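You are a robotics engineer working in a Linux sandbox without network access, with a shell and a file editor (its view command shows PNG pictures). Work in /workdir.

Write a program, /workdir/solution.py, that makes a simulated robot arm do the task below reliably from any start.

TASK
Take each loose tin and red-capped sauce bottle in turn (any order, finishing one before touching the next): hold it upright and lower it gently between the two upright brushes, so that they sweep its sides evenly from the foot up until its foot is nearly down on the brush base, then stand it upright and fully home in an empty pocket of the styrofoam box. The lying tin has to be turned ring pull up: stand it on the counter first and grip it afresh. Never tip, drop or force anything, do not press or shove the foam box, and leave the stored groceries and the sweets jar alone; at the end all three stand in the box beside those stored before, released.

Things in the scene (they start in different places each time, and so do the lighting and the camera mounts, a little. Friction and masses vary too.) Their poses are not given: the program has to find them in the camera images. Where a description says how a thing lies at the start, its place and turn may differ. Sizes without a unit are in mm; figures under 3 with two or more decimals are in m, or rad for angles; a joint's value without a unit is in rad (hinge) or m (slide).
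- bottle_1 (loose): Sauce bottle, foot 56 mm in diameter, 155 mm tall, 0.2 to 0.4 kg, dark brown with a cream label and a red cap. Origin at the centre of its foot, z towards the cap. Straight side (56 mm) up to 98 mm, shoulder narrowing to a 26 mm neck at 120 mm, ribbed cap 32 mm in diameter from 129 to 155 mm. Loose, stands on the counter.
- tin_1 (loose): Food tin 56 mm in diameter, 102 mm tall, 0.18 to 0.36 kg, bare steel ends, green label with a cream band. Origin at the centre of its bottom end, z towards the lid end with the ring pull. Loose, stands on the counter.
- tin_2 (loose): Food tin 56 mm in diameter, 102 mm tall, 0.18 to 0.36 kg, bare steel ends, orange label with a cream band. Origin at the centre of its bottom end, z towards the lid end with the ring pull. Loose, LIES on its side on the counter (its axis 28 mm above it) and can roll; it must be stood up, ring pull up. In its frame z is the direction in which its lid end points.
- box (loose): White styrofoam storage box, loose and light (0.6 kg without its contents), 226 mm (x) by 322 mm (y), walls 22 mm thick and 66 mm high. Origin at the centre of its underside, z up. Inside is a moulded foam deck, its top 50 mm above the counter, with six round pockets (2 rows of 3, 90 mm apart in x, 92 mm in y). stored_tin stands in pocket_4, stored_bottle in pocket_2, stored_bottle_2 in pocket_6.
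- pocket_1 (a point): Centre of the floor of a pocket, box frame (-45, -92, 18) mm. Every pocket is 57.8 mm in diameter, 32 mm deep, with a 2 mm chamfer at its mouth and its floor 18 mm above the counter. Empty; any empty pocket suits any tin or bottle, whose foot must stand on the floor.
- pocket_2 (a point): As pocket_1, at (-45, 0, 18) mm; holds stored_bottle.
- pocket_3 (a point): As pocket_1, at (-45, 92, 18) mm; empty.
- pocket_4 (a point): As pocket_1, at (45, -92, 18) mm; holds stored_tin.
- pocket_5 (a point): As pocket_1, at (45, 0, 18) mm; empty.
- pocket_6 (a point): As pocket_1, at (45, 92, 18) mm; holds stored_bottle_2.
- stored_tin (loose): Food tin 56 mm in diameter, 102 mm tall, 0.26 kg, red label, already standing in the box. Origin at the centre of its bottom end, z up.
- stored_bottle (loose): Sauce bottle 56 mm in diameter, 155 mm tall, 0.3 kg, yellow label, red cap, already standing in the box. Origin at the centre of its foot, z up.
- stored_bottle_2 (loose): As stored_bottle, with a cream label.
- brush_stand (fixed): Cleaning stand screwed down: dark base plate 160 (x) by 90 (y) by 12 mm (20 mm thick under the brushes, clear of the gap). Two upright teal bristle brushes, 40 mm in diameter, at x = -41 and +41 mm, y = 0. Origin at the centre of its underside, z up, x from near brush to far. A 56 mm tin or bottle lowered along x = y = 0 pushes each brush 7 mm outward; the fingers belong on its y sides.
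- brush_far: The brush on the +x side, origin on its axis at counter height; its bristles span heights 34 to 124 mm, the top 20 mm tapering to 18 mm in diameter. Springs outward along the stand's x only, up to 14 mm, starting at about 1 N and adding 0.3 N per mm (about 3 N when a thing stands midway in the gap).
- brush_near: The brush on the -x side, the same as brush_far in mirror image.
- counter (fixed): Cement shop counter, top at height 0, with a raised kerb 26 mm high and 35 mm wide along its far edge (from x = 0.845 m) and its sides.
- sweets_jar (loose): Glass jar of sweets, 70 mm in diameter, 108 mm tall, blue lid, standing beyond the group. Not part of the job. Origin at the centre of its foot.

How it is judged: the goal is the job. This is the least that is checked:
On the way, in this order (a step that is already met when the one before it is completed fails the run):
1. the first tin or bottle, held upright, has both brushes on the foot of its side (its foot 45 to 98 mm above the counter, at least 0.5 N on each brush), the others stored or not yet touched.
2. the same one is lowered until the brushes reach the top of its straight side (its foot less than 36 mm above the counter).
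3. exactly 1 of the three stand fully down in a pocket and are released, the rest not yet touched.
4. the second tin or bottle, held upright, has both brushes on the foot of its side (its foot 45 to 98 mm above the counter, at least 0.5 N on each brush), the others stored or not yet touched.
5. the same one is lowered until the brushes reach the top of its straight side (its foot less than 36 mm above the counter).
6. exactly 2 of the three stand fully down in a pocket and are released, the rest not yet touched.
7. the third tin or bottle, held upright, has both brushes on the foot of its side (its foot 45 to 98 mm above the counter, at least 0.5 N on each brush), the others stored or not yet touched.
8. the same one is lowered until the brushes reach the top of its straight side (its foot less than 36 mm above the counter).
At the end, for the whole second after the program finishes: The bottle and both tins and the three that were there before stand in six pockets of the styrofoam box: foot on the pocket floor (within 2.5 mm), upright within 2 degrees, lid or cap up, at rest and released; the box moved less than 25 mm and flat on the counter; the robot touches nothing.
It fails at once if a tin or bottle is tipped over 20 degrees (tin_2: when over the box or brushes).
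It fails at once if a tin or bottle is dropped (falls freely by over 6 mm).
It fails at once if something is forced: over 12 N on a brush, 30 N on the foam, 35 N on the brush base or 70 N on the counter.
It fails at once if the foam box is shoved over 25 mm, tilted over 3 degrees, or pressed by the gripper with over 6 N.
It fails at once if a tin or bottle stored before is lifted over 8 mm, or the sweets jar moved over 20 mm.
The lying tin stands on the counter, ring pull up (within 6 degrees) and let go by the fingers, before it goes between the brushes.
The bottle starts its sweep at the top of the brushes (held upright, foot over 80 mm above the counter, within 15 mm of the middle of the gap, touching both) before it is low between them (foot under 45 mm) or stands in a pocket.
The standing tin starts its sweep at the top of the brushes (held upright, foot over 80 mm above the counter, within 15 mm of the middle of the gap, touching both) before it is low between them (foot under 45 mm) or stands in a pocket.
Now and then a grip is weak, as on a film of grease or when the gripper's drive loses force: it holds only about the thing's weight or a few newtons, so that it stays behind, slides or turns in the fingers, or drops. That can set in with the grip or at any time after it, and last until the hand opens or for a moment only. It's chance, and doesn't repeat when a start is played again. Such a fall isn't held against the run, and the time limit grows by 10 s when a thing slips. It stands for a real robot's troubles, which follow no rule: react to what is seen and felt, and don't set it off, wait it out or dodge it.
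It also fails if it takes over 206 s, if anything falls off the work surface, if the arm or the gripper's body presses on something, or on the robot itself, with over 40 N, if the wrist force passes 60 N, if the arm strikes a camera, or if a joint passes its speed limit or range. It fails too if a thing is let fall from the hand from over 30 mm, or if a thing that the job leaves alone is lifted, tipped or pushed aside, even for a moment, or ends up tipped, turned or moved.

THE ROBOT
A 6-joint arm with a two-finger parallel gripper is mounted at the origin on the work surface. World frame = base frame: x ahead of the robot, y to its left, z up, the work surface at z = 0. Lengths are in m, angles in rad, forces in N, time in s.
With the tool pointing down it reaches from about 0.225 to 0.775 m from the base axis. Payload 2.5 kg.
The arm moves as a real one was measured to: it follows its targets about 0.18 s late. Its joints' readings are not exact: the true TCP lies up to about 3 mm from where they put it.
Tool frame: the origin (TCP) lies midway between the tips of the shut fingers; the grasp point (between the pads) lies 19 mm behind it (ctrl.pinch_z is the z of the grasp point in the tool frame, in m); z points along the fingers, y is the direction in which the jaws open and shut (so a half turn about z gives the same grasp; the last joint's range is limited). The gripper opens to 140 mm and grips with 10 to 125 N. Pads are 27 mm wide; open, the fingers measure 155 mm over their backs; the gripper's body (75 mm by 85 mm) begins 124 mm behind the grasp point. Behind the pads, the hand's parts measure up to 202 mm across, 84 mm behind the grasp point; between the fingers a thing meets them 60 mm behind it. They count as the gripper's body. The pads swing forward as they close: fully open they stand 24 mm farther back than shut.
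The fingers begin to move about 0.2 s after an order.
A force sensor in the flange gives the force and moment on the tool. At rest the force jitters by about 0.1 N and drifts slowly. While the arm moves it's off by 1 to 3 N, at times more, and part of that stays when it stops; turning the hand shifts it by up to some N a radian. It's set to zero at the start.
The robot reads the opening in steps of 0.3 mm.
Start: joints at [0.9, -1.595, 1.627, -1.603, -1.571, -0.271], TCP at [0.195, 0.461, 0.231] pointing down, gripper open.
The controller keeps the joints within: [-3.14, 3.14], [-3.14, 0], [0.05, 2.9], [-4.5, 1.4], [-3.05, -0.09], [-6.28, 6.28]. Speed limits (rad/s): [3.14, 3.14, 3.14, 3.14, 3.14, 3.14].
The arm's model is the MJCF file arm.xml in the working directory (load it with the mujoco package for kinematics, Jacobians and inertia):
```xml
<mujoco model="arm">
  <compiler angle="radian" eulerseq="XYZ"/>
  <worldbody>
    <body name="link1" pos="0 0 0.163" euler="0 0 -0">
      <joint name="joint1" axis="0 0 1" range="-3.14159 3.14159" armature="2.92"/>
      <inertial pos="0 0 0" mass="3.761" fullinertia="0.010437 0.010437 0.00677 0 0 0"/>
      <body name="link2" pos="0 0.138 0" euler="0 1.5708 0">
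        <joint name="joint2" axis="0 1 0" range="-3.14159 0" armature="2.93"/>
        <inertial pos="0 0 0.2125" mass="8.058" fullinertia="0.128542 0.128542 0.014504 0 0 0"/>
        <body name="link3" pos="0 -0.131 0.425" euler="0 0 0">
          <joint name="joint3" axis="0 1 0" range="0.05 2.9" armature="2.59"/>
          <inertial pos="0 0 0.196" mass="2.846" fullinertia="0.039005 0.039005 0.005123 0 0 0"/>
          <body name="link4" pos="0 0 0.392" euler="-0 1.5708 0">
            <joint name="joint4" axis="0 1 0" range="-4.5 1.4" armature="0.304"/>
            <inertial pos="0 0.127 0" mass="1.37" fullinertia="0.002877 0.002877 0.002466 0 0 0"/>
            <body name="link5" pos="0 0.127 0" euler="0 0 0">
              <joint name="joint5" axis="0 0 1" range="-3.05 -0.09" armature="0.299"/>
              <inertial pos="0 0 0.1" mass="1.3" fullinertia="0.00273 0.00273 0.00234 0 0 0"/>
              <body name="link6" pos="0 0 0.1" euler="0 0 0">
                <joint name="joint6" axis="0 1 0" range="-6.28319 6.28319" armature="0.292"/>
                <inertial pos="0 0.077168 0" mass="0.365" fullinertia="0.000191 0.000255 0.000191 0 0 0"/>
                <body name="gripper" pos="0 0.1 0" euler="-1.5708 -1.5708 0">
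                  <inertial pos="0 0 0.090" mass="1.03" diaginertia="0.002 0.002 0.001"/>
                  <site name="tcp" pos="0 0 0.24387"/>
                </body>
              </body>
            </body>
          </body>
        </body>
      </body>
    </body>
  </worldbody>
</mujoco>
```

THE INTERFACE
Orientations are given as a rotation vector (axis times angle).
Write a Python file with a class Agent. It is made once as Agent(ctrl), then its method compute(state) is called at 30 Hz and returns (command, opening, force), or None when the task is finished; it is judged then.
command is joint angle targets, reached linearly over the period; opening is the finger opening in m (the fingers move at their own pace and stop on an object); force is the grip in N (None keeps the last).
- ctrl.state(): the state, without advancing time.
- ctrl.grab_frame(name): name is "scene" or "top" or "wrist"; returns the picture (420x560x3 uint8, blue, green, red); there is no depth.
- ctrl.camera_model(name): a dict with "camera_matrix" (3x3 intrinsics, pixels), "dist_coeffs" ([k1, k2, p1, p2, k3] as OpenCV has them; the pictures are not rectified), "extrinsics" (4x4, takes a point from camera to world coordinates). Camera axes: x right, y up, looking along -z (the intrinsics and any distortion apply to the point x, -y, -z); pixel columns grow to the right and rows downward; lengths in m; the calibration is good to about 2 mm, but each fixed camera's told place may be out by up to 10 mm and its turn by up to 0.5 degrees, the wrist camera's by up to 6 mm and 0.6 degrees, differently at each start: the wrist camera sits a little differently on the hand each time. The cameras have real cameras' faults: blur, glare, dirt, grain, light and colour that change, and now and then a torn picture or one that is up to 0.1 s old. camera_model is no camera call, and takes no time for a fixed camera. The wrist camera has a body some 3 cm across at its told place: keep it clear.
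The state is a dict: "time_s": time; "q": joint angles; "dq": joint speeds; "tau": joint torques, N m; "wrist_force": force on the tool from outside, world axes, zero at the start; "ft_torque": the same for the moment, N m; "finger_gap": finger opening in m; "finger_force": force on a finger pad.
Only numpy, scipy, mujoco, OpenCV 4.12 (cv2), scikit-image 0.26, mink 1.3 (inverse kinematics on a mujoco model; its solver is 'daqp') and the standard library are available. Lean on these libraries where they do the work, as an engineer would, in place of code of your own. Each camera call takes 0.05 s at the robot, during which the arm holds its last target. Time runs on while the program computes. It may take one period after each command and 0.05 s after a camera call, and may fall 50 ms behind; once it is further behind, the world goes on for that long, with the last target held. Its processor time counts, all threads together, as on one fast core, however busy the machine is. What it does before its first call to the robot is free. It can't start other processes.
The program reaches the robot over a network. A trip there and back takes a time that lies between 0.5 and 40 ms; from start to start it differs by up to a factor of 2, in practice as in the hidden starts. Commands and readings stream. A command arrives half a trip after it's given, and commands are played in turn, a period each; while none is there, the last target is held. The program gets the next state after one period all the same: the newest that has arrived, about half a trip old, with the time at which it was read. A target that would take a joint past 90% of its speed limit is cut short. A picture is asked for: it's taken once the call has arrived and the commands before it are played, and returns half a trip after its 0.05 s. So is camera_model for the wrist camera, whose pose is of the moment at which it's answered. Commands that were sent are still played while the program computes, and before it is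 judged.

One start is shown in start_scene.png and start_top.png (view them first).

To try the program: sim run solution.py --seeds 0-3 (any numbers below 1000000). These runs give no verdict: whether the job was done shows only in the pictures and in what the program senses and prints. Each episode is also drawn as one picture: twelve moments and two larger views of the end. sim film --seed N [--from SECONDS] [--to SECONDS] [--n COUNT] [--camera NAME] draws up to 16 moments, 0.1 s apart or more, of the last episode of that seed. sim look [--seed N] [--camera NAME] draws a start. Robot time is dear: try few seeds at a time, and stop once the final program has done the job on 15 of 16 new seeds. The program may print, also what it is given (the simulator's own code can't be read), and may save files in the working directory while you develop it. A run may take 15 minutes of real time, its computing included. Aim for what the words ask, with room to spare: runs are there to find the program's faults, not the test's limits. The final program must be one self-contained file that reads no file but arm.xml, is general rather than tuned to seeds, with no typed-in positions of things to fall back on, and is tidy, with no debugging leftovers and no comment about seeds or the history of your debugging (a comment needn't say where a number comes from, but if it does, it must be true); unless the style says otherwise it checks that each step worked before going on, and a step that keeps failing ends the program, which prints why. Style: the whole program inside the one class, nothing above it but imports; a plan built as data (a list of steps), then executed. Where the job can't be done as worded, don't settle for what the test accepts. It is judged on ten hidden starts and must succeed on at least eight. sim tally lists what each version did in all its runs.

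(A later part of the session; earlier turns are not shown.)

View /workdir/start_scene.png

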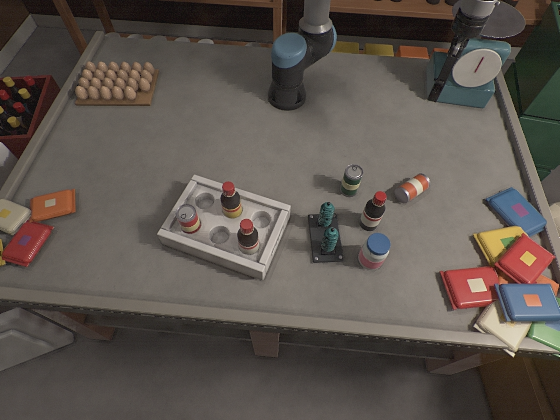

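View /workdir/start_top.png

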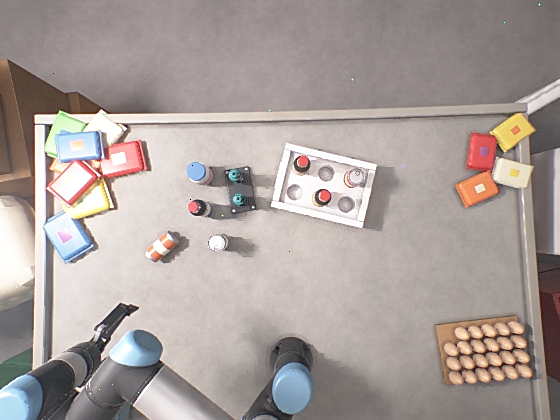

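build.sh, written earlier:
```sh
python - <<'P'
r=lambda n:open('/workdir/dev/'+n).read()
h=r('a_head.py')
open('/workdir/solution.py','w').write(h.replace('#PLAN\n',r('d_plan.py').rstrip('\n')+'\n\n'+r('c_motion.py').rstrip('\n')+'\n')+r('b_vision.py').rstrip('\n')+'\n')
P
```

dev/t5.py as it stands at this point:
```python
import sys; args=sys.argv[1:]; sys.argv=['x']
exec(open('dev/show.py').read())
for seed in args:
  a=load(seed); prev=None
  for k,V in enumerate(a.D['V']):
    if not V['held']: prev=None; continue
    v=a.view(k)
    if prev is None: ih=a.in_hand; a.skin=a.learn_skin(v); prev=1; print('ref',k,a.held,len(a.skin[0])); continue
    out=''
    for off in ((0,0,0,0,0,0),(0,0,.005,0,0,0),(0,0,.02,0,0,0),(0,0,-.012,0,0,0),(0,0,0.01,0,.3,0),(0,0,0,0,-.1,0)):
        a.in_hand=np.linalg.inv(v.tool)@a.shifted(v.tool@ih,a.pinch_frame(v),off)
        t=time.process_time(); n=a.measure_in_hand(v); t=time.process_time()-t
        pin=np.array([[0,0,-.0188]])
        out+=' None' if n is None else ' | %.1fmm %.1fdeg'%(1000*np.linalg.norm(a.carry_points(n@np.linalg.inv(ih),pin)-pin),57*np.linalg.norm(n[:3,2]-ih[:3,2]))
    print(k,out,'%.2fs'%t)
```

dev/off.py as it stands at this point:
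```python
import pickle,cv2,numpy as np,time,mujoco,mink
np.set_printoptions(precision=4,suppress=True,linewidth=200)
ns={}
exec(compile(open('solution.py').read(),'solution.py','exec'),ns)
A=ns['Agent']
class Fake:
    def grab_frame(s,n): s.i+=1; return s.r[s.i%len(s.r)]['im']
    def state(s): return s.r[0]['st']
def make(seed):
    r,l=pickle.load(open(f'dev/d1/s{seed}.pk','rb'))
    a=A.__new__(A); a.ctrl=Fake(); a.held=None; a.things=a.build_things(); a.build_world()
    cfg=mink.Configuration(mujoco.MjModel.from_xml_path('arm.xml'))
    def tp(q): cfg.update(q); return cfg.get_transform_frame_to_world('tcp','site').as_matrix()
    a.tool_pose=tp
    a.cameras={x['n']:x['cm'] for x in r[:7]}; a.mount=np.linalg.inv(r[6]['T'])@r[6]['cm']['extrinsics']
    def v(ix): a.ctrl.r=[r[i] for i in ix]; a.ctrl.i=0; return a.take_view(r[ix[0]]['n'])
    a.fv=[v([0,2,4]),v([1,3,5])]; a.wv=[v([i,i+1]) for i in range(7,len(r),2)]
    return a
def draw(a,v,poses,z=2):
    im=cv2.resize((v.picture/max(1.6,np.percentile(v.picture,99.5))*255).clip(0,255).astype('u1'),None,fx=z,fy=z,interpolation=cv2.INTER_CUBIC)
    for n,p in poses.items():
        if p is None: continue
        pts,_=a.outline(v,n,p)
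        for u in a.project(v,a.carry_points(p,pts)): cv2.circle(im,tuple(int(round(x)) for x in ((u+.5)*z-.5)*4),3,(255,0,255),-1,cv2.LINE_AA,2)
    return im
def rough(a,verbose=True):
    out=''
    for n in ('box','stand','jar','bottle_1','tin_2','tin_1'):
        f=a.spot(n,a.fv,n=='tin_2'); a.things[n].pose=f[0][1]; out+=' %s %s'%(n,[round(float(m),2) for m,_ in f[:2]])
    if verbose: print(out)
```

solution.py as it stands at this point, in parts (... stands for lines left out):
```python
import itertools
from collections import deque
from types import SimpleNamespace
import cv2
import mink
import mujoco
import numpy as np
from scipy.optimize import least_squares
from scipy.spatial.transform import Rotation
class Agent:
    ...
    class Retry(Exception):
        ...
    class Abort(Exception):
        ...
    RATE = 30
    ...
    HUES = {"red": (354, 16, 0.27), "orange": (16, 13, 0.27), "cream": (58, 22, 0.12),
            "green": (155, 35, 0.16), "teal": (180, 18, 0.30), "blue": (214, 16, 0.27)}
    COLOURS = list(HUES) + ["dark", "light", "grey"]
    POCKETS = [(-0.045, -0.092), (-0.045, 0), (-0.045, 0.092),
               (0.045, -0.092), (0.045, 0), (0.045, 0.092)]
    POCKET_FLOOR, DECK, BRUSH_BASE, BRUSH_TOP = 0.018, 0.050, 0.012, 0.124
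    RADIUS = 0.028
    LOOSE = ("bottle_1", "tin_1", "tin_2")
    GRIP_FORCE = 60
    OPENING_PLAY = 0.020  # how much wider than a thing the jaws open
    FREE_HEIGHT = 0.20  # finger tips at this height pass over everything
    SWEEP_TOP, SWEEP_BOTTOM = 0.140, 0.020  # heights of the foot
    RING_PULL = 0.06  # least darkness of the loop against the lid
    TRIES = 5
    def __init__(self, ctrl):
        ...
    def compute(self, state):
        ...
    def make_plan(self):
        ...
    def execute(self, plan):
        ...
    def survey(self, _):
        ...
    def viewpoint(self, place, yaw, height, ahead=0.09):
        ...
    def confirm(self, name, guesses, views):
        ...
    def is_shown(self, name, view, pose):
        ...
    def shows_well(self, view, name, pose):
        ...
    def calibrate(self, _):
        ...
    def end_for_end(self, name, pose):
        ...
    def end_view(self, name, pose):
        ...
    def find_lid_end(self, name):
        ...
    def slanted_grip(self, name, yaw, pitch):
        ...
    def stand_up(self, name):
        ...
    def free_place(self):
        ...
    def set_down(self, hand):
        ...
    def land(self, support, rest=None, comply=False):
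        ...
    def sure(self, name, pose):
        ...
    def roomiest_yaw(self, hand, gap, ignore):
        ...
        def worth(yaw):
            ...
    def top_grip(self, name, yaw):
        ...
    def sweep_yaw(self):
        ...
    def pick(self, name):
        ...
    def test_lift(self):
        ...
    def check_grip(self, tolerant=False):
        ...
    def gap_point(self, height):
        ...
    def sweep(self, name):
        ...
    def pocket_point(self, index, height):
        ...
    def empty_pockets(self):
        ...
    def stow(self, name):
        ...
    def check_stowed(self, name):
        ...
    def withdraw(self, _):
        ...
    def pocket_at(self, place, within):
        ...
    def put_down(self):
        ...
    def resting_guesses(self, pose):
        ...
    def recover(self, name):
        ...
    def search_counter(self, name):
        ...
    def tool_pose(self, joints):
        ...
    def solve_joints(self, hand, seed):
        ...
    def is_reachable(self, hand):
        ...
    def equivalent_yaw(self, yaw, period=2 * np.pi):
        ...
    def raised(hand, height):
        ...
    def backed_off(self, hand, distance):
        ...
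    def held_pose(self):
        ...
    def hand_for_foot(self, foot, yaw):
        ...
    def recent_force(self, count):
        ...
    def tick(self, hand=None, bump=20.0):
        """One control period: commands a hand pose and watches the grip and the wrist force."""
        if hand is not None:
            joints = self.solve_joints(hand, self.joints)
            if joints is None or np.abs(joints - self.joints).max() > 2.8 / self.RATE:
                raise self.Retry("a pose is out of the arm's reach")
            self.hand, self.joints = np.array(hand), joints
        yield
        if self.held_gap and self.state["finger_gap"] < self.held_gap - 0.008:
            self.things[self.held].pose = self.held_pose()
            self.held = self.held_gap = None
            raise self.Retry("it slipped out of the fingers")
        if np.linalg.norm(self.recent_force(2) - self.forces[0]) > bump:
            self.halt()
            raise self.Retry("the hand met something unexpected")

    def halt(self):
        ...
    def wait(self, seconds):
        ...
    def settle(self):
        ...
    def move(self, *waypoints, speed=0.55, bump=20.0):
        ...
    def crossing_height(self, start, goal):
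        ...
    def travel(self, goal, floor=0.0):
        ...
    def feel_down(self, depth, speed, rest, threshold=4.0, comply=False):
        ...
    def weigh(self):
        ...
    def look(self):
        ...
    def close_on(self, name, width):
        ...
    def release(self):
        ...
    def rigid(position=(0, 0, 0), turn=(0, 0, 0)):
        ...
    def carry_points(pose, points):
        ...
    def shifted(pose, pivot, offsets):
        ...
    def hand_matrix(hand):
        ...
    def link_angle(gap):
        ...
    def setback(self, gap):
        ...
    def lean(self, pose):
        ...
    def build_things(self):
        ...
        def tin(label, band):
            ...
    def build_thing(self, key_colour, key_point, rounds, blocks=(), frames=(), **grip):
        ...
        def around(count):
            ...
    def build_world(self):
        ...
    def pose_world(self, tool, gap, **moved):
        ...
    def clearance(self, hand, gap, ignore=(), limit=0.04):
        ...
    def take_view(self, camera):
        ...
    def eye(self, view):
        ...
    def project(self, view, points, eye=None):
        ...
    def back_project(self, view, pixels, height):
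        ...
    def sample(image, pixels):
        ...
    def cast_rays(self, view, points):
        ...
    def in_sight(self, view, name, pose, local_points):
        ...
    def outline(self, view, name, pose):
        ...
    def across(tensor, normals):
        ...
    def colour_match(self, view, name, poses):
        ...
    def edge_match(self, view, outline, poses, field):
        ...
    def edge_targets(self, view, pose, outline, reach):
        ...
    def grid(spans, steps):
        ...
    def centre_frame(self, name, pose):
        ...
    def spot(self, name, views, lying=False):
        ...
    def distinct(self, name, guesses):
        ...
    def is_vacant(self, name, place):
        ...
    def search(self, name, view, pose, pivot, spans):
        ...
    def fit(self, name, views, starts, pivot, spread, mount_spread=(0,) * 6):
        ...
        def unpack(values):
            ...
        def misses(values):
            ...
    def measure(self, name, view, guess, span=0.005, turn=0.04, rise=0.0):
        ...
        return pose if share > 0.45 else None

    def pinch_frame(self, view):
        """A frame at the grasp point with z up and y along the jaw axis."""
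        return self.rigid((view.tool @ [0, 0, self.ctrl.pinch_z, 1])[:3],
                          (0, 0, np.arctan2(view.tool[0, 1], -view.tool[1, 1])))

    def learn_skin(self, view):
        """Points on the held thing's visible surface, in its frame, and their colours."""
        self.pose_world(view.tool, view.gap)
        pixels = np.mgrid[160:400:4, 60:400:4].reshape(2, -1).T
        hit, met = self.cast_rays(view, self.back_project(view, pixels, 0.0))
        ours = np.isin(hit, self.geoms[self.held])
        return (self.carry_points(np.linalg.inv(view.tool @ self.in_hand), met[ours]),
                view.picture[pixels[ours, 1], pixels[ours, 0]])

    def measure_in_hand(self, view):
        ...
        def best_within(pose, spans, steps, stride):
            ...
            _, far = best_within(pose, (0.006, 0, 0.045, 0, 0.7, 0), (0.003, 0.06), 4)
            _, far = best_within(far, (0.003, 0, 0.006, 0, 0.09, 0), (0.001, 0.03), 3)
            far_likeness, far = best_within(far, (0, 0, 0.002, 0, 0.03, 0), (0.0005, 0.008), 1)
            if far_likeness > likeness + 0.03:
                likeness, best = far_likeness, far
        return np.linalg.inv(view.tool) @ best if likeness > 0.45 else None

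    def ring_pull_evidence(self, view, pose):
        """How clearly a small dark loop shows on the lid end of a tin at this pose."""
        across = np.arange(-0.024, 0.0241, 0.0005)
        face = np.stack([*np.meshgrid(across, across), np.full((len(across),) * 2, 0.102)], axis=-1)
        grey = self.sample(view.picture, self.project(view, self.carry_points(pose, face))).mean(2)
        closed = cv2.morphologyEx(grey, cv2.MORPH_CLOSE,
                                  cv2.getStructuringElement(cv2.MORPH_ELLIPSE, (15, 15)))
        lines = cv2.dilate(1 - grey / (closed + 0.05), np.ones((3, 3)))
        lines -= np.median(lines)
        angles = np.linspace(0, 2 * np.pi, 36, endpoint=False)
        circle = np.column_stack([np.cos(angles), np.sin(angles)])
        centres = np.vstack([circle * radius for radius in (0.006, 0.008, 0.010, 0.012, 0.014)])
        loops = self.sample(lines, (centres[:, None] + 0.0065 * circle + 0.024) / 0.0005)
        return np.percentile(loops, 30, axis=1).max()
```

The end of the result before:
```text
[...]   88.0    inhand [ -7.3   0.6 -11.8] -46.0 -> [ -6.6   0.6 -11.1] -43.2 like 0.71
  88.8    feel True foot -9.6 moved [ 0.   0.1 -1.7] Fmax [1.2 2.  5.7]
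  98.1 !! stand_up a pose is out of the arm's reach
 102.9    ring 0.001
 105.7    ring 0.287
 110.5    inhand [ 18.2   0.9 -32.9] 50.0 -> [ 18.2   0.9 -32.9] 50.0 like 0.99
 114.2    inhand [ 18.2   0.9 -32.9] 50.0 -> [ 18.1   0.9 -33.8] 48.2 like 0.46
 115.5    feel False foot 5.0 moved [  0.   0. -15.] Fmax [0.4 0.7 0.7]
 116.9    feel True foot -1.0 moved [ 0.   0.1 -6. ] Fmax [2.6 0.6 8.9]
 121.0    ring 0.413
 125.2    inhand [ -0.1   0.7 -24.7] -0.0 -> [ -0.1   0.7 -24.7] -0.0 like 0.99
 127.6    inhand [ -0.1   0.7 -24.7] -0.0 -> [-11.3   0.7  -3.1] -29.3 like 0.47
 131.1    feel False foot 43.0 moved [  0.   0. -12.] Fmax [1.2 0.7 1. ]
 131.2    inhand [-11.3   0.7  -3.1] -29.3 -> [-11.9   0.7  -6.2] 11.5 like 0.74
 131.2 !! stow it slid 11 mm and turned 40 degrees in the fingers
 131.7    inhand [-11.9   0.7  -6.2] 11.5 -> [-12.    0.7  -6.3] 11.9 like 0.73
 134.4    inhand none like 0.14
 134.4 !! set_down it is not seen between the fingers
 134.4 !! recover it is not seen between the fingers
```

```bash
cd /workdir; cat > dev/held.py <<'E'
import sys; args=sys.argv[1:]; sys.argv=['x']
exec(open('dev/show.py').read())
ims=[]
for arg in args:
  seed,t0,t1=arg.split(':'); a=load(seed)
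  for k,V in enumerate(a.D['V']):
    if V['held'] and float(t0)<V['st']['time_s']<float(t1):
        im=cv2.resize(cv2.imdecode(V['im'][0],1)[140:340,190:370],None,fx=2,fy=2,interpolation=cv2.INTER_CUBIC)
        cv2.putText(im,'%s:%d %.1f'%(seed,k,V['st']['time_s']),(5,20),0,.6,(0,0,255),2); ims.append(im)
cv2.imwrite('dev/m.png',tile(ims,6))
E
python dev/held.py 9:43:56.2 6:20:24 6:39:50 6:66:79 6:109:115 0:87:105; sed -n '/check_stowed tin_1/,/stand_up tin_2/p' dev/runs/s0.txt | head; grep -B3 "out of the arm" dev/runs/s6.txt
```

View /workdir/dev/m.png

```text
  61.6 check_stowed tin_1 [535.1 -85.6  75.9  23.5  -0. ]
  62.6    fit tin_1 [25] [535.3 -86.3  28.3] yaw 0.0 share 0.51 col 0.07
  62.6 !! check_stowed it does not stand home in the pocket
  62.6 recover tin_1 [535.3 -86.3 152.3  23.5   0. ]
  64.0    fit tin_1 [26] [535.3 -86.3  18. ] yaw 0.0 share 0.54 col 0.06
  64.0    ring 0.201
  64.0 check_stowed tin_1 [535.3 -86.3 200.   23.5   0. ]
  65.1    fit tin_1 [27] [535.3 -86.3  15.2] yaw 0.0 share 0.66 col 0.06
  65.1 stand_up tin_2 [535.3 -86.3 152.3  23.5   0. ]
  92.0    fit tin_1 [37] [358.3 105.5   0. ] yaw 0.0 share 0.21 col 0.40
  97.1    fit tin_1 [40] [353.5  92.7  28. ] yaw 72.9 share 0.66 col 0.77
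  97.1 stand_up tin_1 [261.5 100.1 260.   21.    0. ]
  98.1 !! stand_up a pose is out of the arm's reach
```

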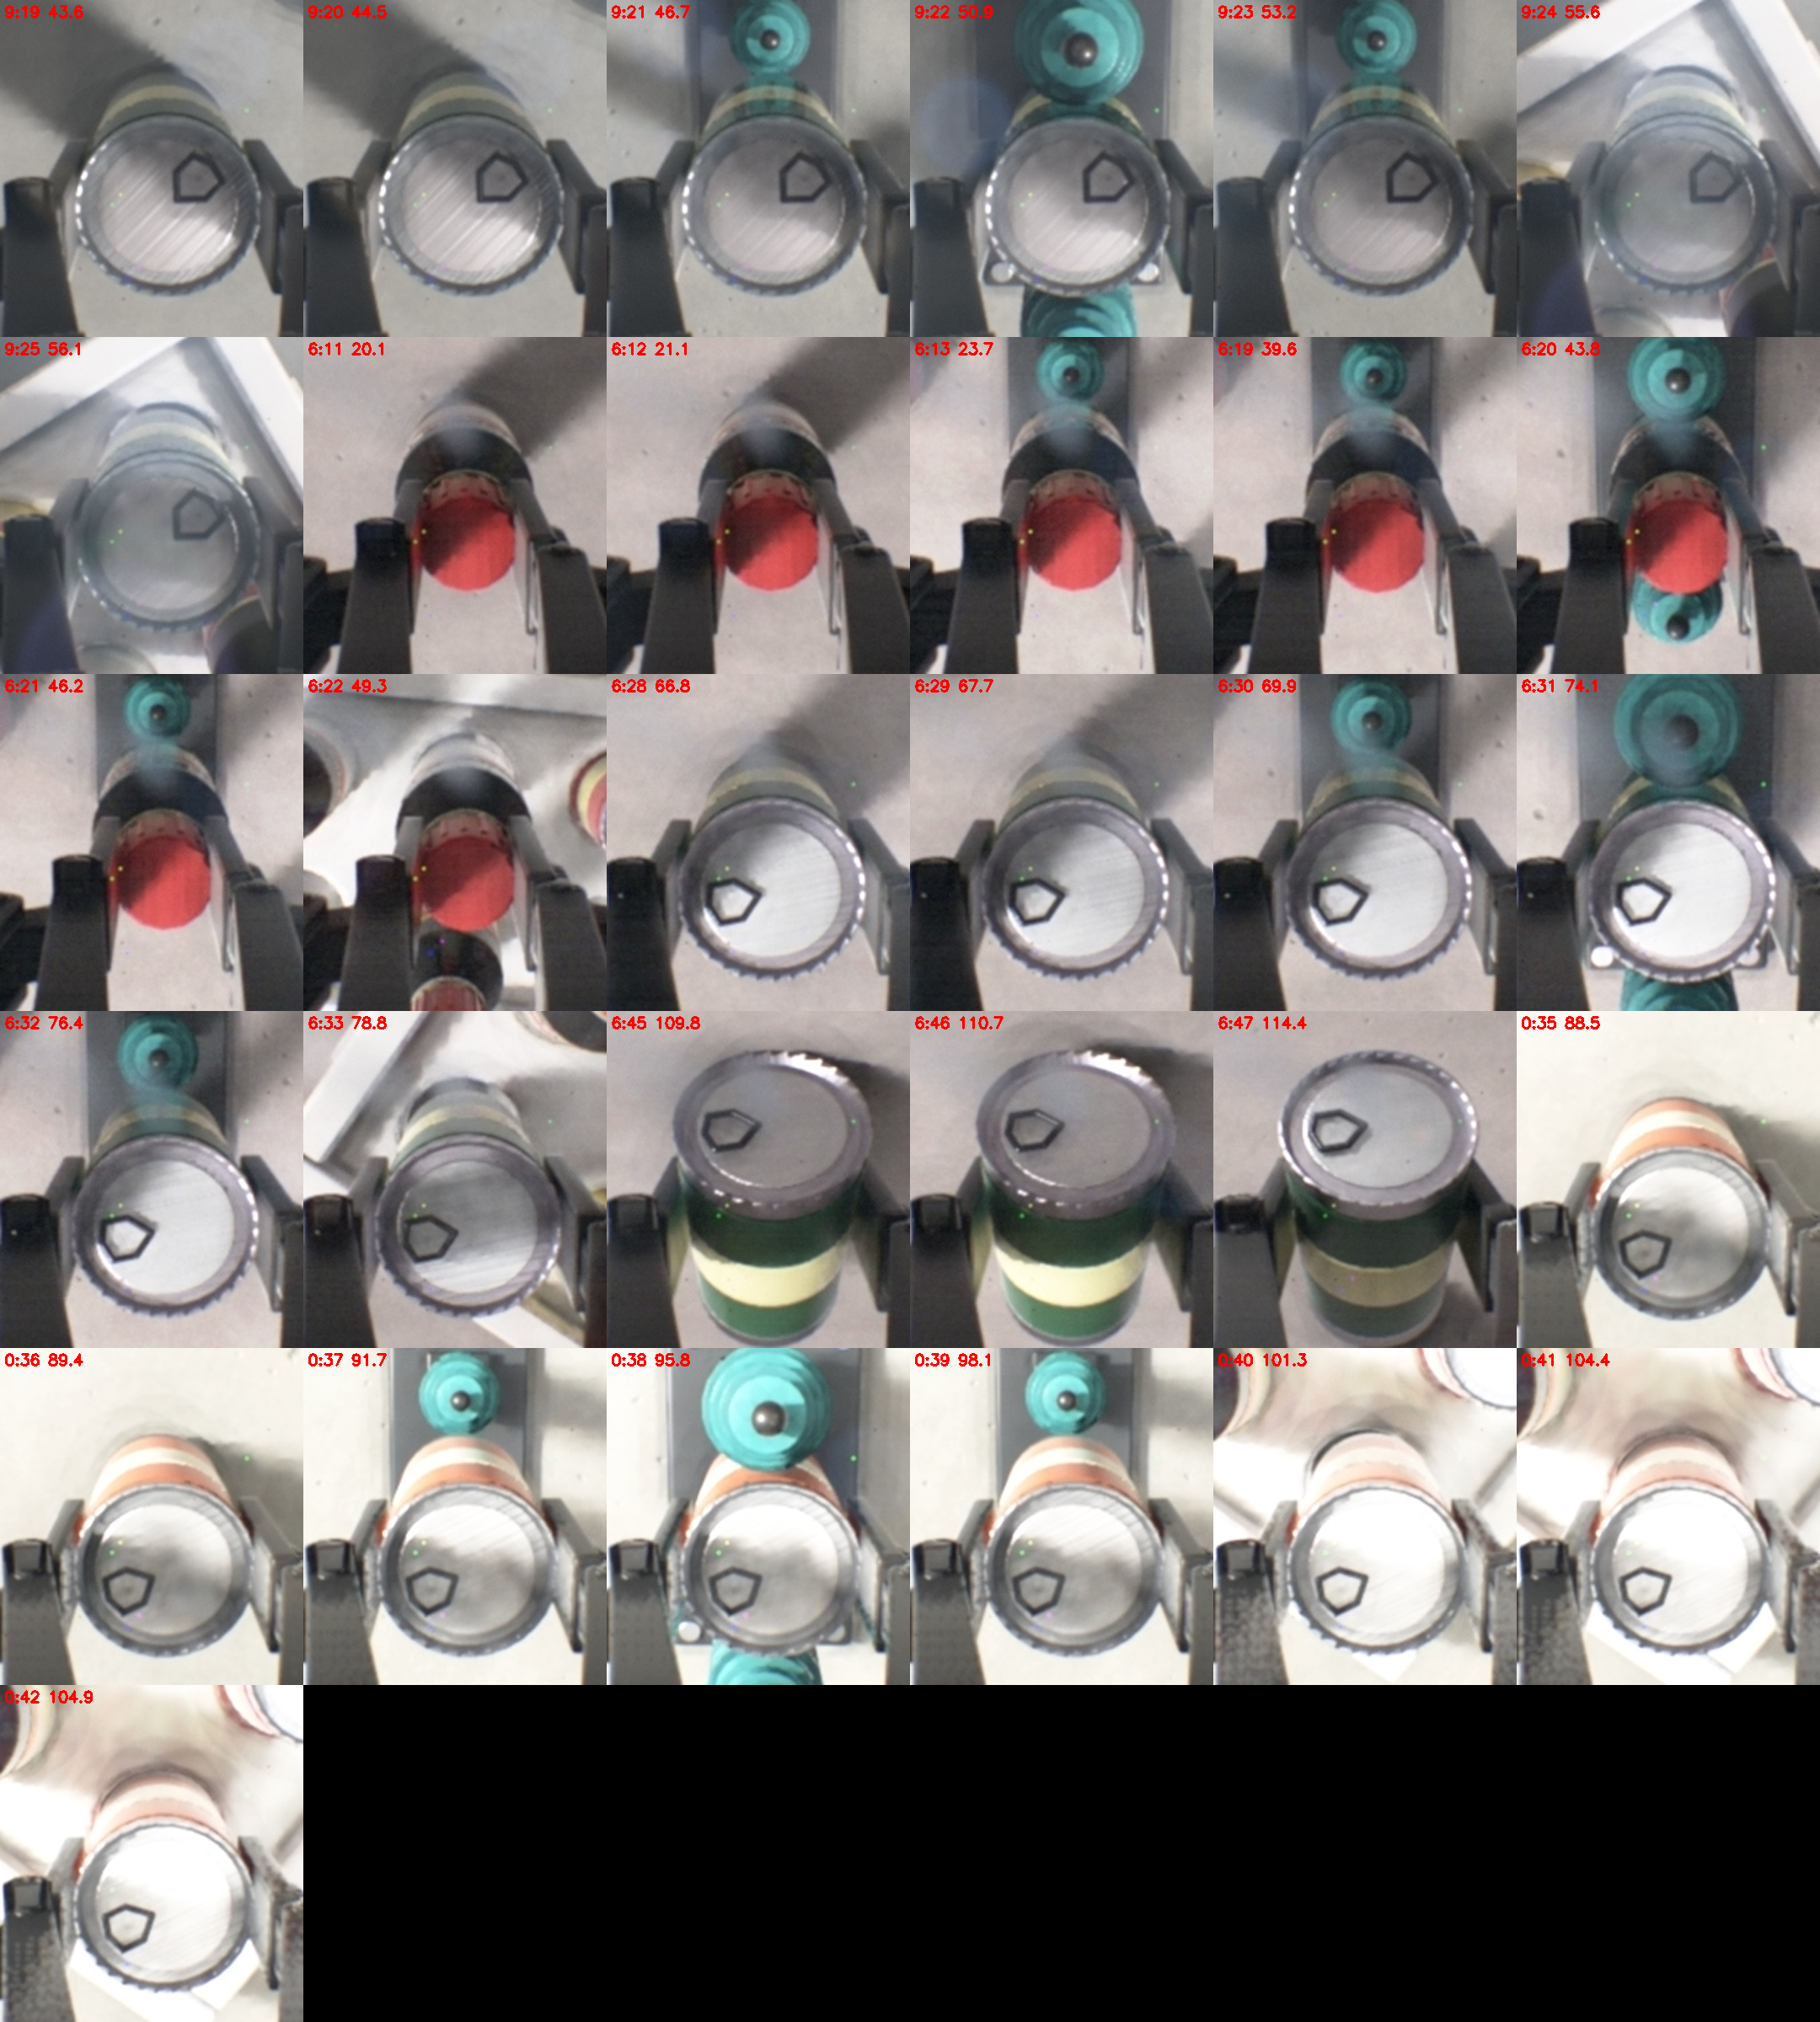

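```bash
cd /workdir; python - <<'E'
p='dev/b_vision.py'; s=open(p).read()
i=s.index('    def learn_skin'); j=s.index('    def ring_pull_evidence')
s=s[:i]+'''    def edge_directions(self, view, field, poses, points):
        """Edge direction and strength at points of a thing: a pattern that survives relighting."""
        tensor = self.sample(field, self.project(view, self.carry_points(poses, points)))
        return np.hstack([tensor[..., 0] - tensor[..., 2], 2 * tensor[..., 1]])

    def learn_skin(self, view):
        """Points on the held thing's visible surface and outline, in its own frame."""
        pose = view.tool @ self.in_hand
        outline, _ = self.outline(view, self.held, pose)
        pixels = np.mgrid[160:400:3, 60:400:3].reshape(2, -1).T
        hit, met = self.cast_rays(view, self.back_project(view, pixels, 0.0))
        surface = self.carry_points(np.linalg.inv(pose), met[np.isin(hit, self.geoms[self.held])])
        strength = self.sample(view.fine, self.project(view, self.carry_points(pose[None], surface)))
        edgy = np.argsort(-strength[0, :, 0] - strength[0, :, 2])[:350]
        return SimpleNamespace(view=view, pose=pose, points=np.vstack([outline, surface[edgy]]))

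    def measure_in_hand(self, view):
        """The pose of the held thing in the tool frame, or None if it is not seen there.

        The thing is matched to how it looked when gripped, sliding along and turning in the pads.
        Gripped from above it hangs like a pendulum and can turn only a little.
        """
        skin, pivot, pose = self.skin, self.pinch_frame(view), view.tool @ self.in_hand
        points = skin.points[self.in_sight(view, self.held, pose, skin.points)]

        def best_within(pose, spans, steps, scale):
            offsets = self.grid(spans, steps)
            poses = self.shifted(pose, pivot, offsets)
            seen = self.edge_directions(view, getattr(view, scale), poses, points)
            learnt = self.edge_directions(skin.view, getattr(skin.view, scale), skin.pose[None], points)
            likeness = seen @ learnt[0] / (np.linalg.norm(seen, axis=1) * np.linalg.norm(learnt) + 1e-6)
            best = np.argmax(likeness - 5 * np.abs(offsets[:, 0]) - 0.2 * np.abs(offsets[:, 4]))
            return likeness[best], poses[best]

        likeness, best = best_within(pose, (0, 0, 0.003, 0, 0.03, 0), (0.0005, 0.01), "fine")
        if likeness < 0.9:
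            aslant = self.lean(skin.pose) > 1
            _, far = best_within(pose, (0.006 * aslant, 0, 0.045, 0, 0.7 if aslant else 0.15, 0),
                                 (0.002, 0.05), "coarse")
            far_likeness, far = best_within(far, (0.001, 0, 0.004, 0, 0.06, 0), (0.001, 0.015), "fine")
            if far_likeness > likeness + 0.05:
                likeness, best = far_likeness, far
        return np.linalg.inv(view.tool) @ best if likeness > 0.45 else None

'''+s[j:]
open(p,'w').write(s)
E
sh dev/build.sh
sed -i "s#open('solution.py').read(),#open('solution.py').read().replace('        return np.linalg.inv(view.tool) @ best if','        self.lk=likeness\\\\n        return np.linalg.inv(view.tool) @ best if'),#" dev/off.py
cat > dev/t5.py <<'E'
import sys; args=sys.argv[1:]; sys.argv=['x']
exec(open('dev/show.py').read())
for seed in args:
  a=load(seed); prev=None
  for k,V in enumerate(a.D['V']):
    if not V['held']: prev=None; continue
    v=a.view(k)
    if prev is None: ih=a.in_hand; a.skin=a.learn_skin(v); prev=1; print('ref',k,a.held,len(a.skin.points)); continue
    out=''; down=np.linalg.inv(v.tool)
    for off in ((0,0,0,0,0,0),(0,0,.005,0,0,0),(0,0,.009,0,0,0),(0,0,.02,0,0,0),(0,0,-.012,0,0,0),(0,0,0,0,-.1,0)):
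        a.in_hand=np.linalg.inv(v.tool)@a.shifted(v.tool@ih,a.pinch_frame(v),off)
        t=time.process_time(); n=a.measure_in_hand(v); t=time.process_time()-t
        pin=np.array([[0,0,-.0188]])
        out+=' | None %.2f'%a.lk if n is None else ' | %4.1fmm %4.1fd %.2f'%(1000*np.linalg.norm(a.carry_points(n@np.linalg.inv(ih),pin)-pin),57*np.linalg.norm(n[:3,2]-ih[:3,2]),a.lk)
    print(k,'%5.1f'%V['st']['time_s'],out,'%.2fs'%t)
E
python dev/t5.py 0 9 6
```

```text
ref 9 bottle_1 444
10  19.1  |  0.5mm  0.0d 0.97 |  2.0mm  0.0d 0.92 |  0.0mm  0.0d 0.97 |  0.0mm  0.0d 0.97 |  0.0mm  0.0d 0.96 |  0.0mm  0.0d 0.97 0.03s
11  21.3  |  0.0mm  0.0d 0.87 |  2.0mm  0.0d 0.84 |  0.0mm  0.0d 0.87 |  0.0mm  0.0d 0.87 |  0.0mm  0.0d 0.87 |  0.0mm  0.0d 0.87 0.03s
12  25.5  |  0.5mm  0.0d 0.83 |  2.0mm  0.0d 0.80 |  0.0mm  0.0d 0.83 |  0.0mm  0.0d 0.82 |  0.0mm  0.0d 0.85 |  0.0mm  0.3d 0.84 0.02s
13  27.9  |  0.0mm  0.0d 0.87 |  2.0mm  0.0d 0.84 |  0.0mm  0.0d 0.87 |  0.0mm  0.0d 0.87 |  0.0mm  0.0d 0.87 |  0.0mm  0.0d 0.87 0.03s
14  31.1  |  0.0mm  0.0d 0.85 |  2.0mm  0.0d 0.82 |  0.0mm  0.0d 0.85 |  0.0mm  0.0d 0.85 |  0.0mm  0.0d 0.85 |  0.0mm  0.0d 0.85 0.03s
15  34.2  |  0.0mm  0.0d 0.84 |  2.0mm  0.0d 0.80 |  0.0mm  0.0d 0.83 |  0.0mm  0.0d 0.83 |  0.0mm  0.0d 0.85 |  0.0mm  0.0d 0.84 0.03s
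ref 18 tin_1 558
19  44.2  |  0.0mm  0.0d 0.99 |  2.0mm  1.1d 0.96 |  0.0mm  0.0d 0.99 |  0.0mm  0.0d 0.99 |  0.0mm  0.0d 0.99 |  0.0mm  0.0d 0.99 0.04s
20  46.3  |  0.5mm  0.6d 0.90 |  2.0mm  1.1d 0.87 |  0.0mm  0.0d 0.90 |  0.0mm  0.0d 0.90 |  0.0mm  0.0d 0.90 |  0.0mm  0.0d 0.90 0.04s
21  50.6  |  1.0mm  0.6d 0.88 |  2.0mm  1.1d 0.84 |  1.0mm  0.9d 0.88 |  1.0mm  0.9d 0.87 |  1.1mm  2.0d 0.89 |  0.9mm  2.0d 0.89 0.03s
22  53.0  |  0.5mm  0.6d 0.90 |  2.0mm  1.1d 0.87 |  0.0mm  0.0d 0.90 |  0.0mm  0.0d 0.90 |  0.0mm  0.0d 0.90 |  0.0mm  0.0d 0.90 0.04s
23  55.5  |  1.0mm  0.6d 0.87 |  2.0mm  1.1d 0.85 |  1.0mm  0.0d 0.87 |  1.0mm  0.9d 0.87 |  0.3mm  0.6d 0.87 |  2.0mm  1.1d 0.87 0.03s
24  58.6  |  0.5mm  0.0d 0.90 |  2.0mm  1.1d 0.86 |  1.0mm  0.0d 0.89 |  1.0mm  0.0d 0.89 |  1.0mm  0.0d 0.91 |  1.0mm  0.3d 0.90 0.04s
ref 31 tin_2 579
32  76.3  |  0.0mm  0.0d 0.99 |  2.0mm  1.1d 0.93 |  0.0mm  0.0d 0.99 |  0.0mm  0.0d 0.99 |  0.0mm  0.0d 0.99 |  0.0mm  0.0d 0.99 0.96s
33  79.9  |  0.5mm  1.1d 0.71 |  1.6mm  2.0d 0.71 |  1.1mm  2.0d 0.70 |  0.0mm  0.9d 0.75 |  0.0mm  0.9d 0.71 |  0.0mm  0.9d 0.71 0.89s
ref 35 tin_2 560
36  89.4  |  0.0mm  0.0d 0.99 |  2.0mm  1.1d 0.96 |  0.0mm  0.0d 0.99 |  0.0mm  0.0d 0.99 |  0.0mm  0.0d 0.99 |  0.0mm  0.0d 0.99 0.04s
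37  91.7  |  0.0mm  0.0d 0.93 |  2.0mm  1.1d 0.89 |  0.0mm  0.0d 0.93 |  0.0mm  0.0d 0.93 |  0.0mm  0.0d 0.93 |  0.0mm  0.0d 0.93 0.04s
38  95.8  |  1.0mm  0.6d 0.88 |  1.0mm  0.9d 0.88 |  1.0mm  0.9d 0.87 |  1.0mm  0.9d 0.86 |  0.5mm  1.1d 0.88 |  0.9mm  2.0d 0.88 0.03s
39  98.1  |  0.0mm  0.0d 0.93 |  2.0mm  1.1d 0.89 |  0.0mm  0.0d 0.93 |  0.0mm  0.0d 0.93 |  0.0mm  0.0d 0.93 |  0.0mm  0.0d 0.93 0.04s
40 101.3  |  0.5mm  0.0d 0.82 |  2.0mm  1.1d 0.78 |  0.0mm  0.0d 0.82 |  0.0mm  0.0d 0.82 |  0.0mm  0.0d 0.82 |  1.0mm  0.3d 0.82 0.04s
41 104.4  |  0.5mm  0.0d 0.86 |  2.0mm  1.1d 0.82 |  1.0mm  0.0d 0.86 |  1.0mm  0.0d 0.86 |  1.0mm  0.0d 0.86 |  2.0mm  1.1d 0.86 0.04s
42 104.9  |  0.5mm  0.0d 0.86 |  2.0mm  1.1d 0.82 |  1.0mm  0.0d 0.86 |  1.0mm  0.0d 0.86 |  1.0mm  0.0d 0.86 |  2.0mm  1.1d 0.86 0.04s
43 107.5  |  0.5mm  0.0d 0.88 |  2.0mm  1.1d 0.86 |  0.0mm  0.0d 0.88 |  0.0mm  0.0d 0.88 |  0.0mm  0.0d 0.88 |  1.0mm  0.3d 0.88 0.03s
ref 46 tin_2 559
47 115.4  |  0.0mm  0.0d 0.99 |  2.0mm  1.1d 0.95 |  0.0mm  0.0d 0.99 |  0.0mm  0.0d 0.99 |  0.0mm  0.0d 0.99 |  0.0mm  0.0d 0.99 0.04s
48 117.7  |  0.5mm  0.6d 0.95 |  2.0mm  1.1d 0.90 |  1.0mm  0.9d 0.95 |  1.0mm  0.9d 0.95 |  1.0mm  0.9d 0.95 |  1.0mm  1.1d 0.94 0.04s
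49 120.6  |  0.0mm  0.0d 0.94 |  2.0mm  1.7d 0.92 |  0.0mm  0.0d 0.94 |  0.0mm  0.0d 0.94 |  0.0mm  0.0d 0.95 |  0.0mm  0.0d 0.94 0.04s
ref 10 bottle_1 445
11  19.7  |  0.0mm  0.0d 0.98 |  2.0mm  0.0d 0.95 |  0.0mm  0.0d 0.98 |  0.0mm  0.0d 0.98 |  0.0mm  0.0d 0.98 |  0.0mm  0.0d 0.98 0.03s
12  21.9  |  0.0mm  0.6d 0.88 |  2.0mm  0.6d 0.86 |  3.2mm  0.0d 0.87 |  1.0mm  0.0d 0.87 |  1.0mm  0.0d 0.87 |  1.0mm  0.0d 0.87 0.03s
13  26.1  |  0.5mm  0.0d 0.82 |  2.0mm  0.0d 0.79 |  0.0mm  0.0d 0.81 |  0.0mm  0.0d 0.80 |  0.0mm  0.0d 0.82 |  0.0mm  0.3d 0.83 0.02s
14  28.5  |  0.0mm  0.6d 0.88 |  2.0mm  0.6d 0.86 |  3.2mm  0.0d 0.88 |  1.0mm  0.0d 0.87 |  1.0mm  0.0d 0.87 |  1.0mm  0.0d 0.87 0.03s
15  31.6  |  0.5mm  0.0d 0.81 |  2.0mm  0.0d 0.80 |  0.0mm  0.0d 0.81 |  0.0mm  0.0d 0.81 |  0.0mm  0.0d 0.81 |  0.0mm  0.0d 0.81 0.03s
16  34.7  |  0.5mm  0.0d 0.85 |  2.0mm  0.0d 0.82 |  0.0mm  0.0d 0.85 |  0.0mm  0.0d 0.85 |  0.0mm  0.0d 0.85 |  0.0mm  0.0d 0.85 0.03s
ref 19 tin_1 558
20  44.5  |  0.0mm  0.0d 0.99 |  2.0mm  1.1d 0.95 |  0.0mm  0.0d 0.99 |  0.0mm  0.0d 0.99 |  0.0mm  0.0d 0.99 |  0.0mm  0.0d 0.99 0.04s
21  46.7  |  0.0mm  0.0d 0.92 |  2.0mm  1.1d 0.89 |  0.0mm  0.0d 0.92 |  0.0mm  0.0d 0.92 |  0.0mm  0.0d 0.92 |  0.0mm  0.0d 0.92 0.04s
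22  50.9  |  0.5mm  0.6d 0.89 |  2.0mm  1.1d 0.84 |  1.0mm  0.9d 0.89 |  1.0mm  0.9d 0.88 |  1.0mm  0.9d 0.89 |  1.0mm  0.3d 0.90 0.03s
23  53.2  |  0.0mm  0.0d 0.92 |  2.0mm  1.1d 0.89 |  0.0mm  0.0d 0.92 |  0.0mm  0.0d 0.92 |  0.0mm  0.0d 0.92 |  0.0mm  0.0d 0.92 0.04s
24  55.6  |  0.5mm  0.0d 0.75 |  2.0mm  1.1d 0.72 |  0.0mm  0.0d 0.75 |  0.0mm  0.0d 0.75 |  0.0mm  0.0d 0.75 |  3.0mm  4.0d 0.69 0.04s
25  56.1  |  0.5mm  0.0d 0.75 |  2.0mm  1.1d 0.71 |  0.0mm  0.0d 0.75 |  0.0mm  0.0d 0.75 |  0.0mm  0.0d 0.75 |  3.0mm  4.0d 0.69 0.04s
26  60.4  |  0.5mm  0.6d 0.81 |  0.0mm  0.0d 0.81 |  0.0mm  0.0d 0.81 |  0.0mm  0.0d 0.80 |  0.0mm  0.0d 0.81 |  0.0mm  0.0d 0.81 0.04s
27  62.1  |  0.0mm  0.0d 0.77 |  0.0mm  0.0d 0.77 |  0.0mm  0.0d 0.77 |  0.0mm  0.0d 0.77 |  0.0mm  0.0d 0.77 |  0.0mm  0.3d 0.77 0.04s
ref 30 tin_1 558
31  73.2  |  0.0mm  0.0d 0.99 |  2.0mm  1.1d 0.96 |  0.0mm  0.0d 0.99 |  0.0mm  0.0d 0.99 |  0.0mm  0.0d 0.99 |  0.0mm  0.0d 0.99 0.04s
32  75.5  |  0.0mm  0.0d 0.81 |  2.0mm  1.1d 0.79 |  0.0mm  0.0d 0.81 |  0.0mm  0.0d 0.81 |  0.0mm  0.0d 0.81 |  3.0mm  4.0d 0.75 0.05s
33  76.0  |  0.5mm  0.0d 0.81 |  2.0mm  1.1d 0.79 |  0.0mm  0.0d 0.81 |  0.0mm  0.0d 0.81 |  0.0mm  0.0d 0.81 |  3.0mm  4.0d 0.75 0.04s
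34  76.5  |  0.0mm  0.0d 0.81 |  2.0mm  1.1d 0.79 |  0.0mm  0.0d 0.81 |  0.0mm  0.0d 0.81 |  0.0mm  0.0d 0.81 |  3.0mm  4.0d 0.75 0.03s
ref 11 bottle_1 443
12  21.1  |  0.0mm  0.0d 0.97 |  2.0mm  0.0d 0.93 |  0.0mm  0.0d 0.98 |  0.0mm  0.0d 0.98 |  0.0mm  0.0d 0.97 |  0.0mm  0.0d 0.97 0.03s
13  23.7  |  0.5mm  0.0d 0.87 |  2.0mm  0.0d 0.83 |  1.0mm  0.0d 0.87 |  1.0mm  0.0d 0.87 |  1.0mm  0.0d 0.87 |  1.0mm  0.0d 0.87 0.03s
14  24.1  |  0.5mm  0.0d 0.88 |  2.0mm  0.0d 0.83 |  1.0mm  0.0d 0.88 |  1.0mm  0.0d 0.88 |  1.0mm  0.0d 0.88 |  1.0mm  0.0d 0.88 0.03s
ref 17 bottle_1 428
18  38.1  |  0.0mm  0.0d 0.91 |  2.0mm  0.0d 0.87 |  0.0mm  0.0d 0.91 |  0.0mm  0.0d 0.91 |  0.0mm  0.0d 0.91 |  0.0mm  0.0d 0.91 0.03s
19  39.6  |  0.0mm  0.0d 0.85 |  2.0mm  0.0d 0.81 |  0.0mm  0.0d 0.85 |  0.0mm  0.0d 0.85 |  0.0mm  0.0d 0.85 |  0.0mm  0.0d 0.85 0.03s
20  43.8  |  0.0mm  0.0d 0.94 |  2.0mm  0.0d 0.89 |  0.0mm  0.0d 0.94 |  0.0mm  0.0d 0.94 |  0.0mm  0.0d 0.94 |  0.0mm  0.0d 0.94 0.03s
21  46.2  |  0.0mm  0.0d 0.84 |  2.0mm  0.0d 0.80 |  0.0mm  0.0d 0.84 |  0.0mm  0.0d 0.84 |  0.0mm  0.0d 0.84 |  0.0mm  0.0d 0.84 0.03s
22  49.3  |  1.0mm  0.6d 0.69 |  2.0mm  0.6d 0.70 |  5.1mm  0.9d 0.70 |  1.0mm  0.9d 0.70 |  4.1mm  0.9d 0.70 |  4.1mm  0.9d 0.70 0.03s
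23  56.6  |  1.0mm  0.0d 0.69 |  2.0mm  0.0d 0.69 |  1.0mm  0.0d 0.70 |  1.0mm  0.0d 0.70 |  1.0mm  0.0d 0.69 |  1.0mm  0.0d 0.69 0.03s
24  58.3  |  1.0mm  0.0d 0.69 |  2.0mm  0.6d 0.69 |  1.0mm  0.0d 0.70 |  1.0mm  0.0d 0.70 |  2.0mm  0.3d 0.69 |  0.2mm  0.3d 0.69 0.03s
ref 28 tin_1 555
29  67.7  |  0.0mm  0.0d 0.99 |  2.0mm  1.1d 0.97 |  0.0mm  0.0d 0.99 |  0.0mm  0.0d 0.99 |  0.0mm  0.0d 0.99 |  0.0mm  0.0d 0.99 0.04s
30  69.9  |  0.5mm  0.0d 0.94 |  2.0mm  1.1d 0.91 |  0.0mm  0.0d 0.94 |  0.0mm  0.0d 0.94 |  0.0mm  0.0d 0.94 |  0.0mm  0.0d 0.94 0.04s
31  74.1  |  0.5mm  0.0d 0.94 |  2.0mm  1.1d 0.90 |  1.0mm  0.9d 0.94 |  0.0mm  0.0d 0.93 |  1.0mm  0.9d 0.94 |  1.0mm  0.3d 0.94 0.03s
32  76.4  |  0.5mm  0.0d 0.94 |  2.0mm  1.1d 0.91 |  0.0mm  0.0d 0.94 |  0.0mm  0.0d 0.94 |  0.0mm  0.0d 0.94 |  1.0mm  0.3d 0.94 0.04s
33  78.8  |  0.0mm  0.0d 0.81 |  2.0mm  1.1d 0.80 |  0.0mm  0.0d 0.81 |  0.0mm  0.0d 0.81 |  0.0mm  0.0d 0.81 |  3.0mm  4.0d 0.77 0.04s
34  81.0  |  0.0mm  0.0d 0.82 |  0.2mm  0.3d 0.82 |  0.4mm  0.3d 0.82 |  0.0mm  0.0d 0.82 |  0.0mm  0.0d 0.82 |  0.0mm  0.0d 0.82 0.04s
35  83.6  |  0.0mm  0.0d 0.77 |  0.0mm  0.0d 0.77 |  0.0mm  0.0d 0.77 |  0.0mm  0.0d 0.77 |  0.0mm  0.0d 0.77 |  0.0mm  0.0d 0.77 0.04s
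36  88.1  |  0.0mm  0.0d 0.79 |  0.0mm  0.0d 0.79 |  0.0mm  0.0d 0.79 |  0.0mm  0.0d 0.79 |  0.0mm  0.0d 0.79 |  0.0mm  0.0d 0.79 0.04s
ref 45 tin_1 572
46 110.7  |  0.0mm  0.0d 0.99 |  1.4mm  0.0d 0.97 |  1.4mm  0.0d 0.97 |  0.0mm  0.0d 0.99 |  0.0mm  0.0d 0.99 |  0.0mm  0.0d 0.99 0.90s
47 114.4  |  0.5mm  0.6d 0.78 |  0.0mm  0.0d 0.77 |  0.0mm  0.0d 0.77 |  0.0mm  0.0d 0.77 |  0.0mm  0.0d 0.77 |  0.0mm  0.0d 0.77 0.89s
ref 49 tin_1 558
50 125.4  |  0.0mm  0.0d 0.99 |  2.0mm  1.1d 0.96 |  0.0mm  0.0d 0.99 |  0.0mm  0.0d 0.99 |  0.0mm  0.0d 0.99 |  0.0mm  0.0d 0.99 0.04s
51 127.8  |  0.0mm  0.0d 0.84 |  2.0mm  1.1d 0.81 |  0.0mm  0.0d 0.84 |  0.0mm  0.0d 0.84 |  0.0mm  0.0d 0.84 |  2.5mm  4.0d 0.80 0.04s
52 131.3  |  0.5mm  0.6d 0.82 |  0.0mm  0.0d 0.82 |  0.0mm  0.0d 0.82 |  0.0mm  0.0d 0.82 |  0.0mm  0.0d 0.82 |  0.0mm  0.0d 0.82 0.04s
53 131.8  |  0.5mm  0.6d 0.82 |  0.2mm  0.3d 0.82 |  0.0mm  0.0d 0.82 |  0.0mm  0.0d 0.82 |  0.0mm  0.0d 0.82 |  0.0mm  0.0d 0.82 0.04s
54 134.6  |  0.5mm  0.0d 0.73 |  2.0mm  0.0d 0.72 |  0.0mm  0.0d 0.73 |  0.0mm  0.0d 0.73 |  0.0mm  0.0d 0.73 |  0.0mm  0.3d 0.74 0.04s
```

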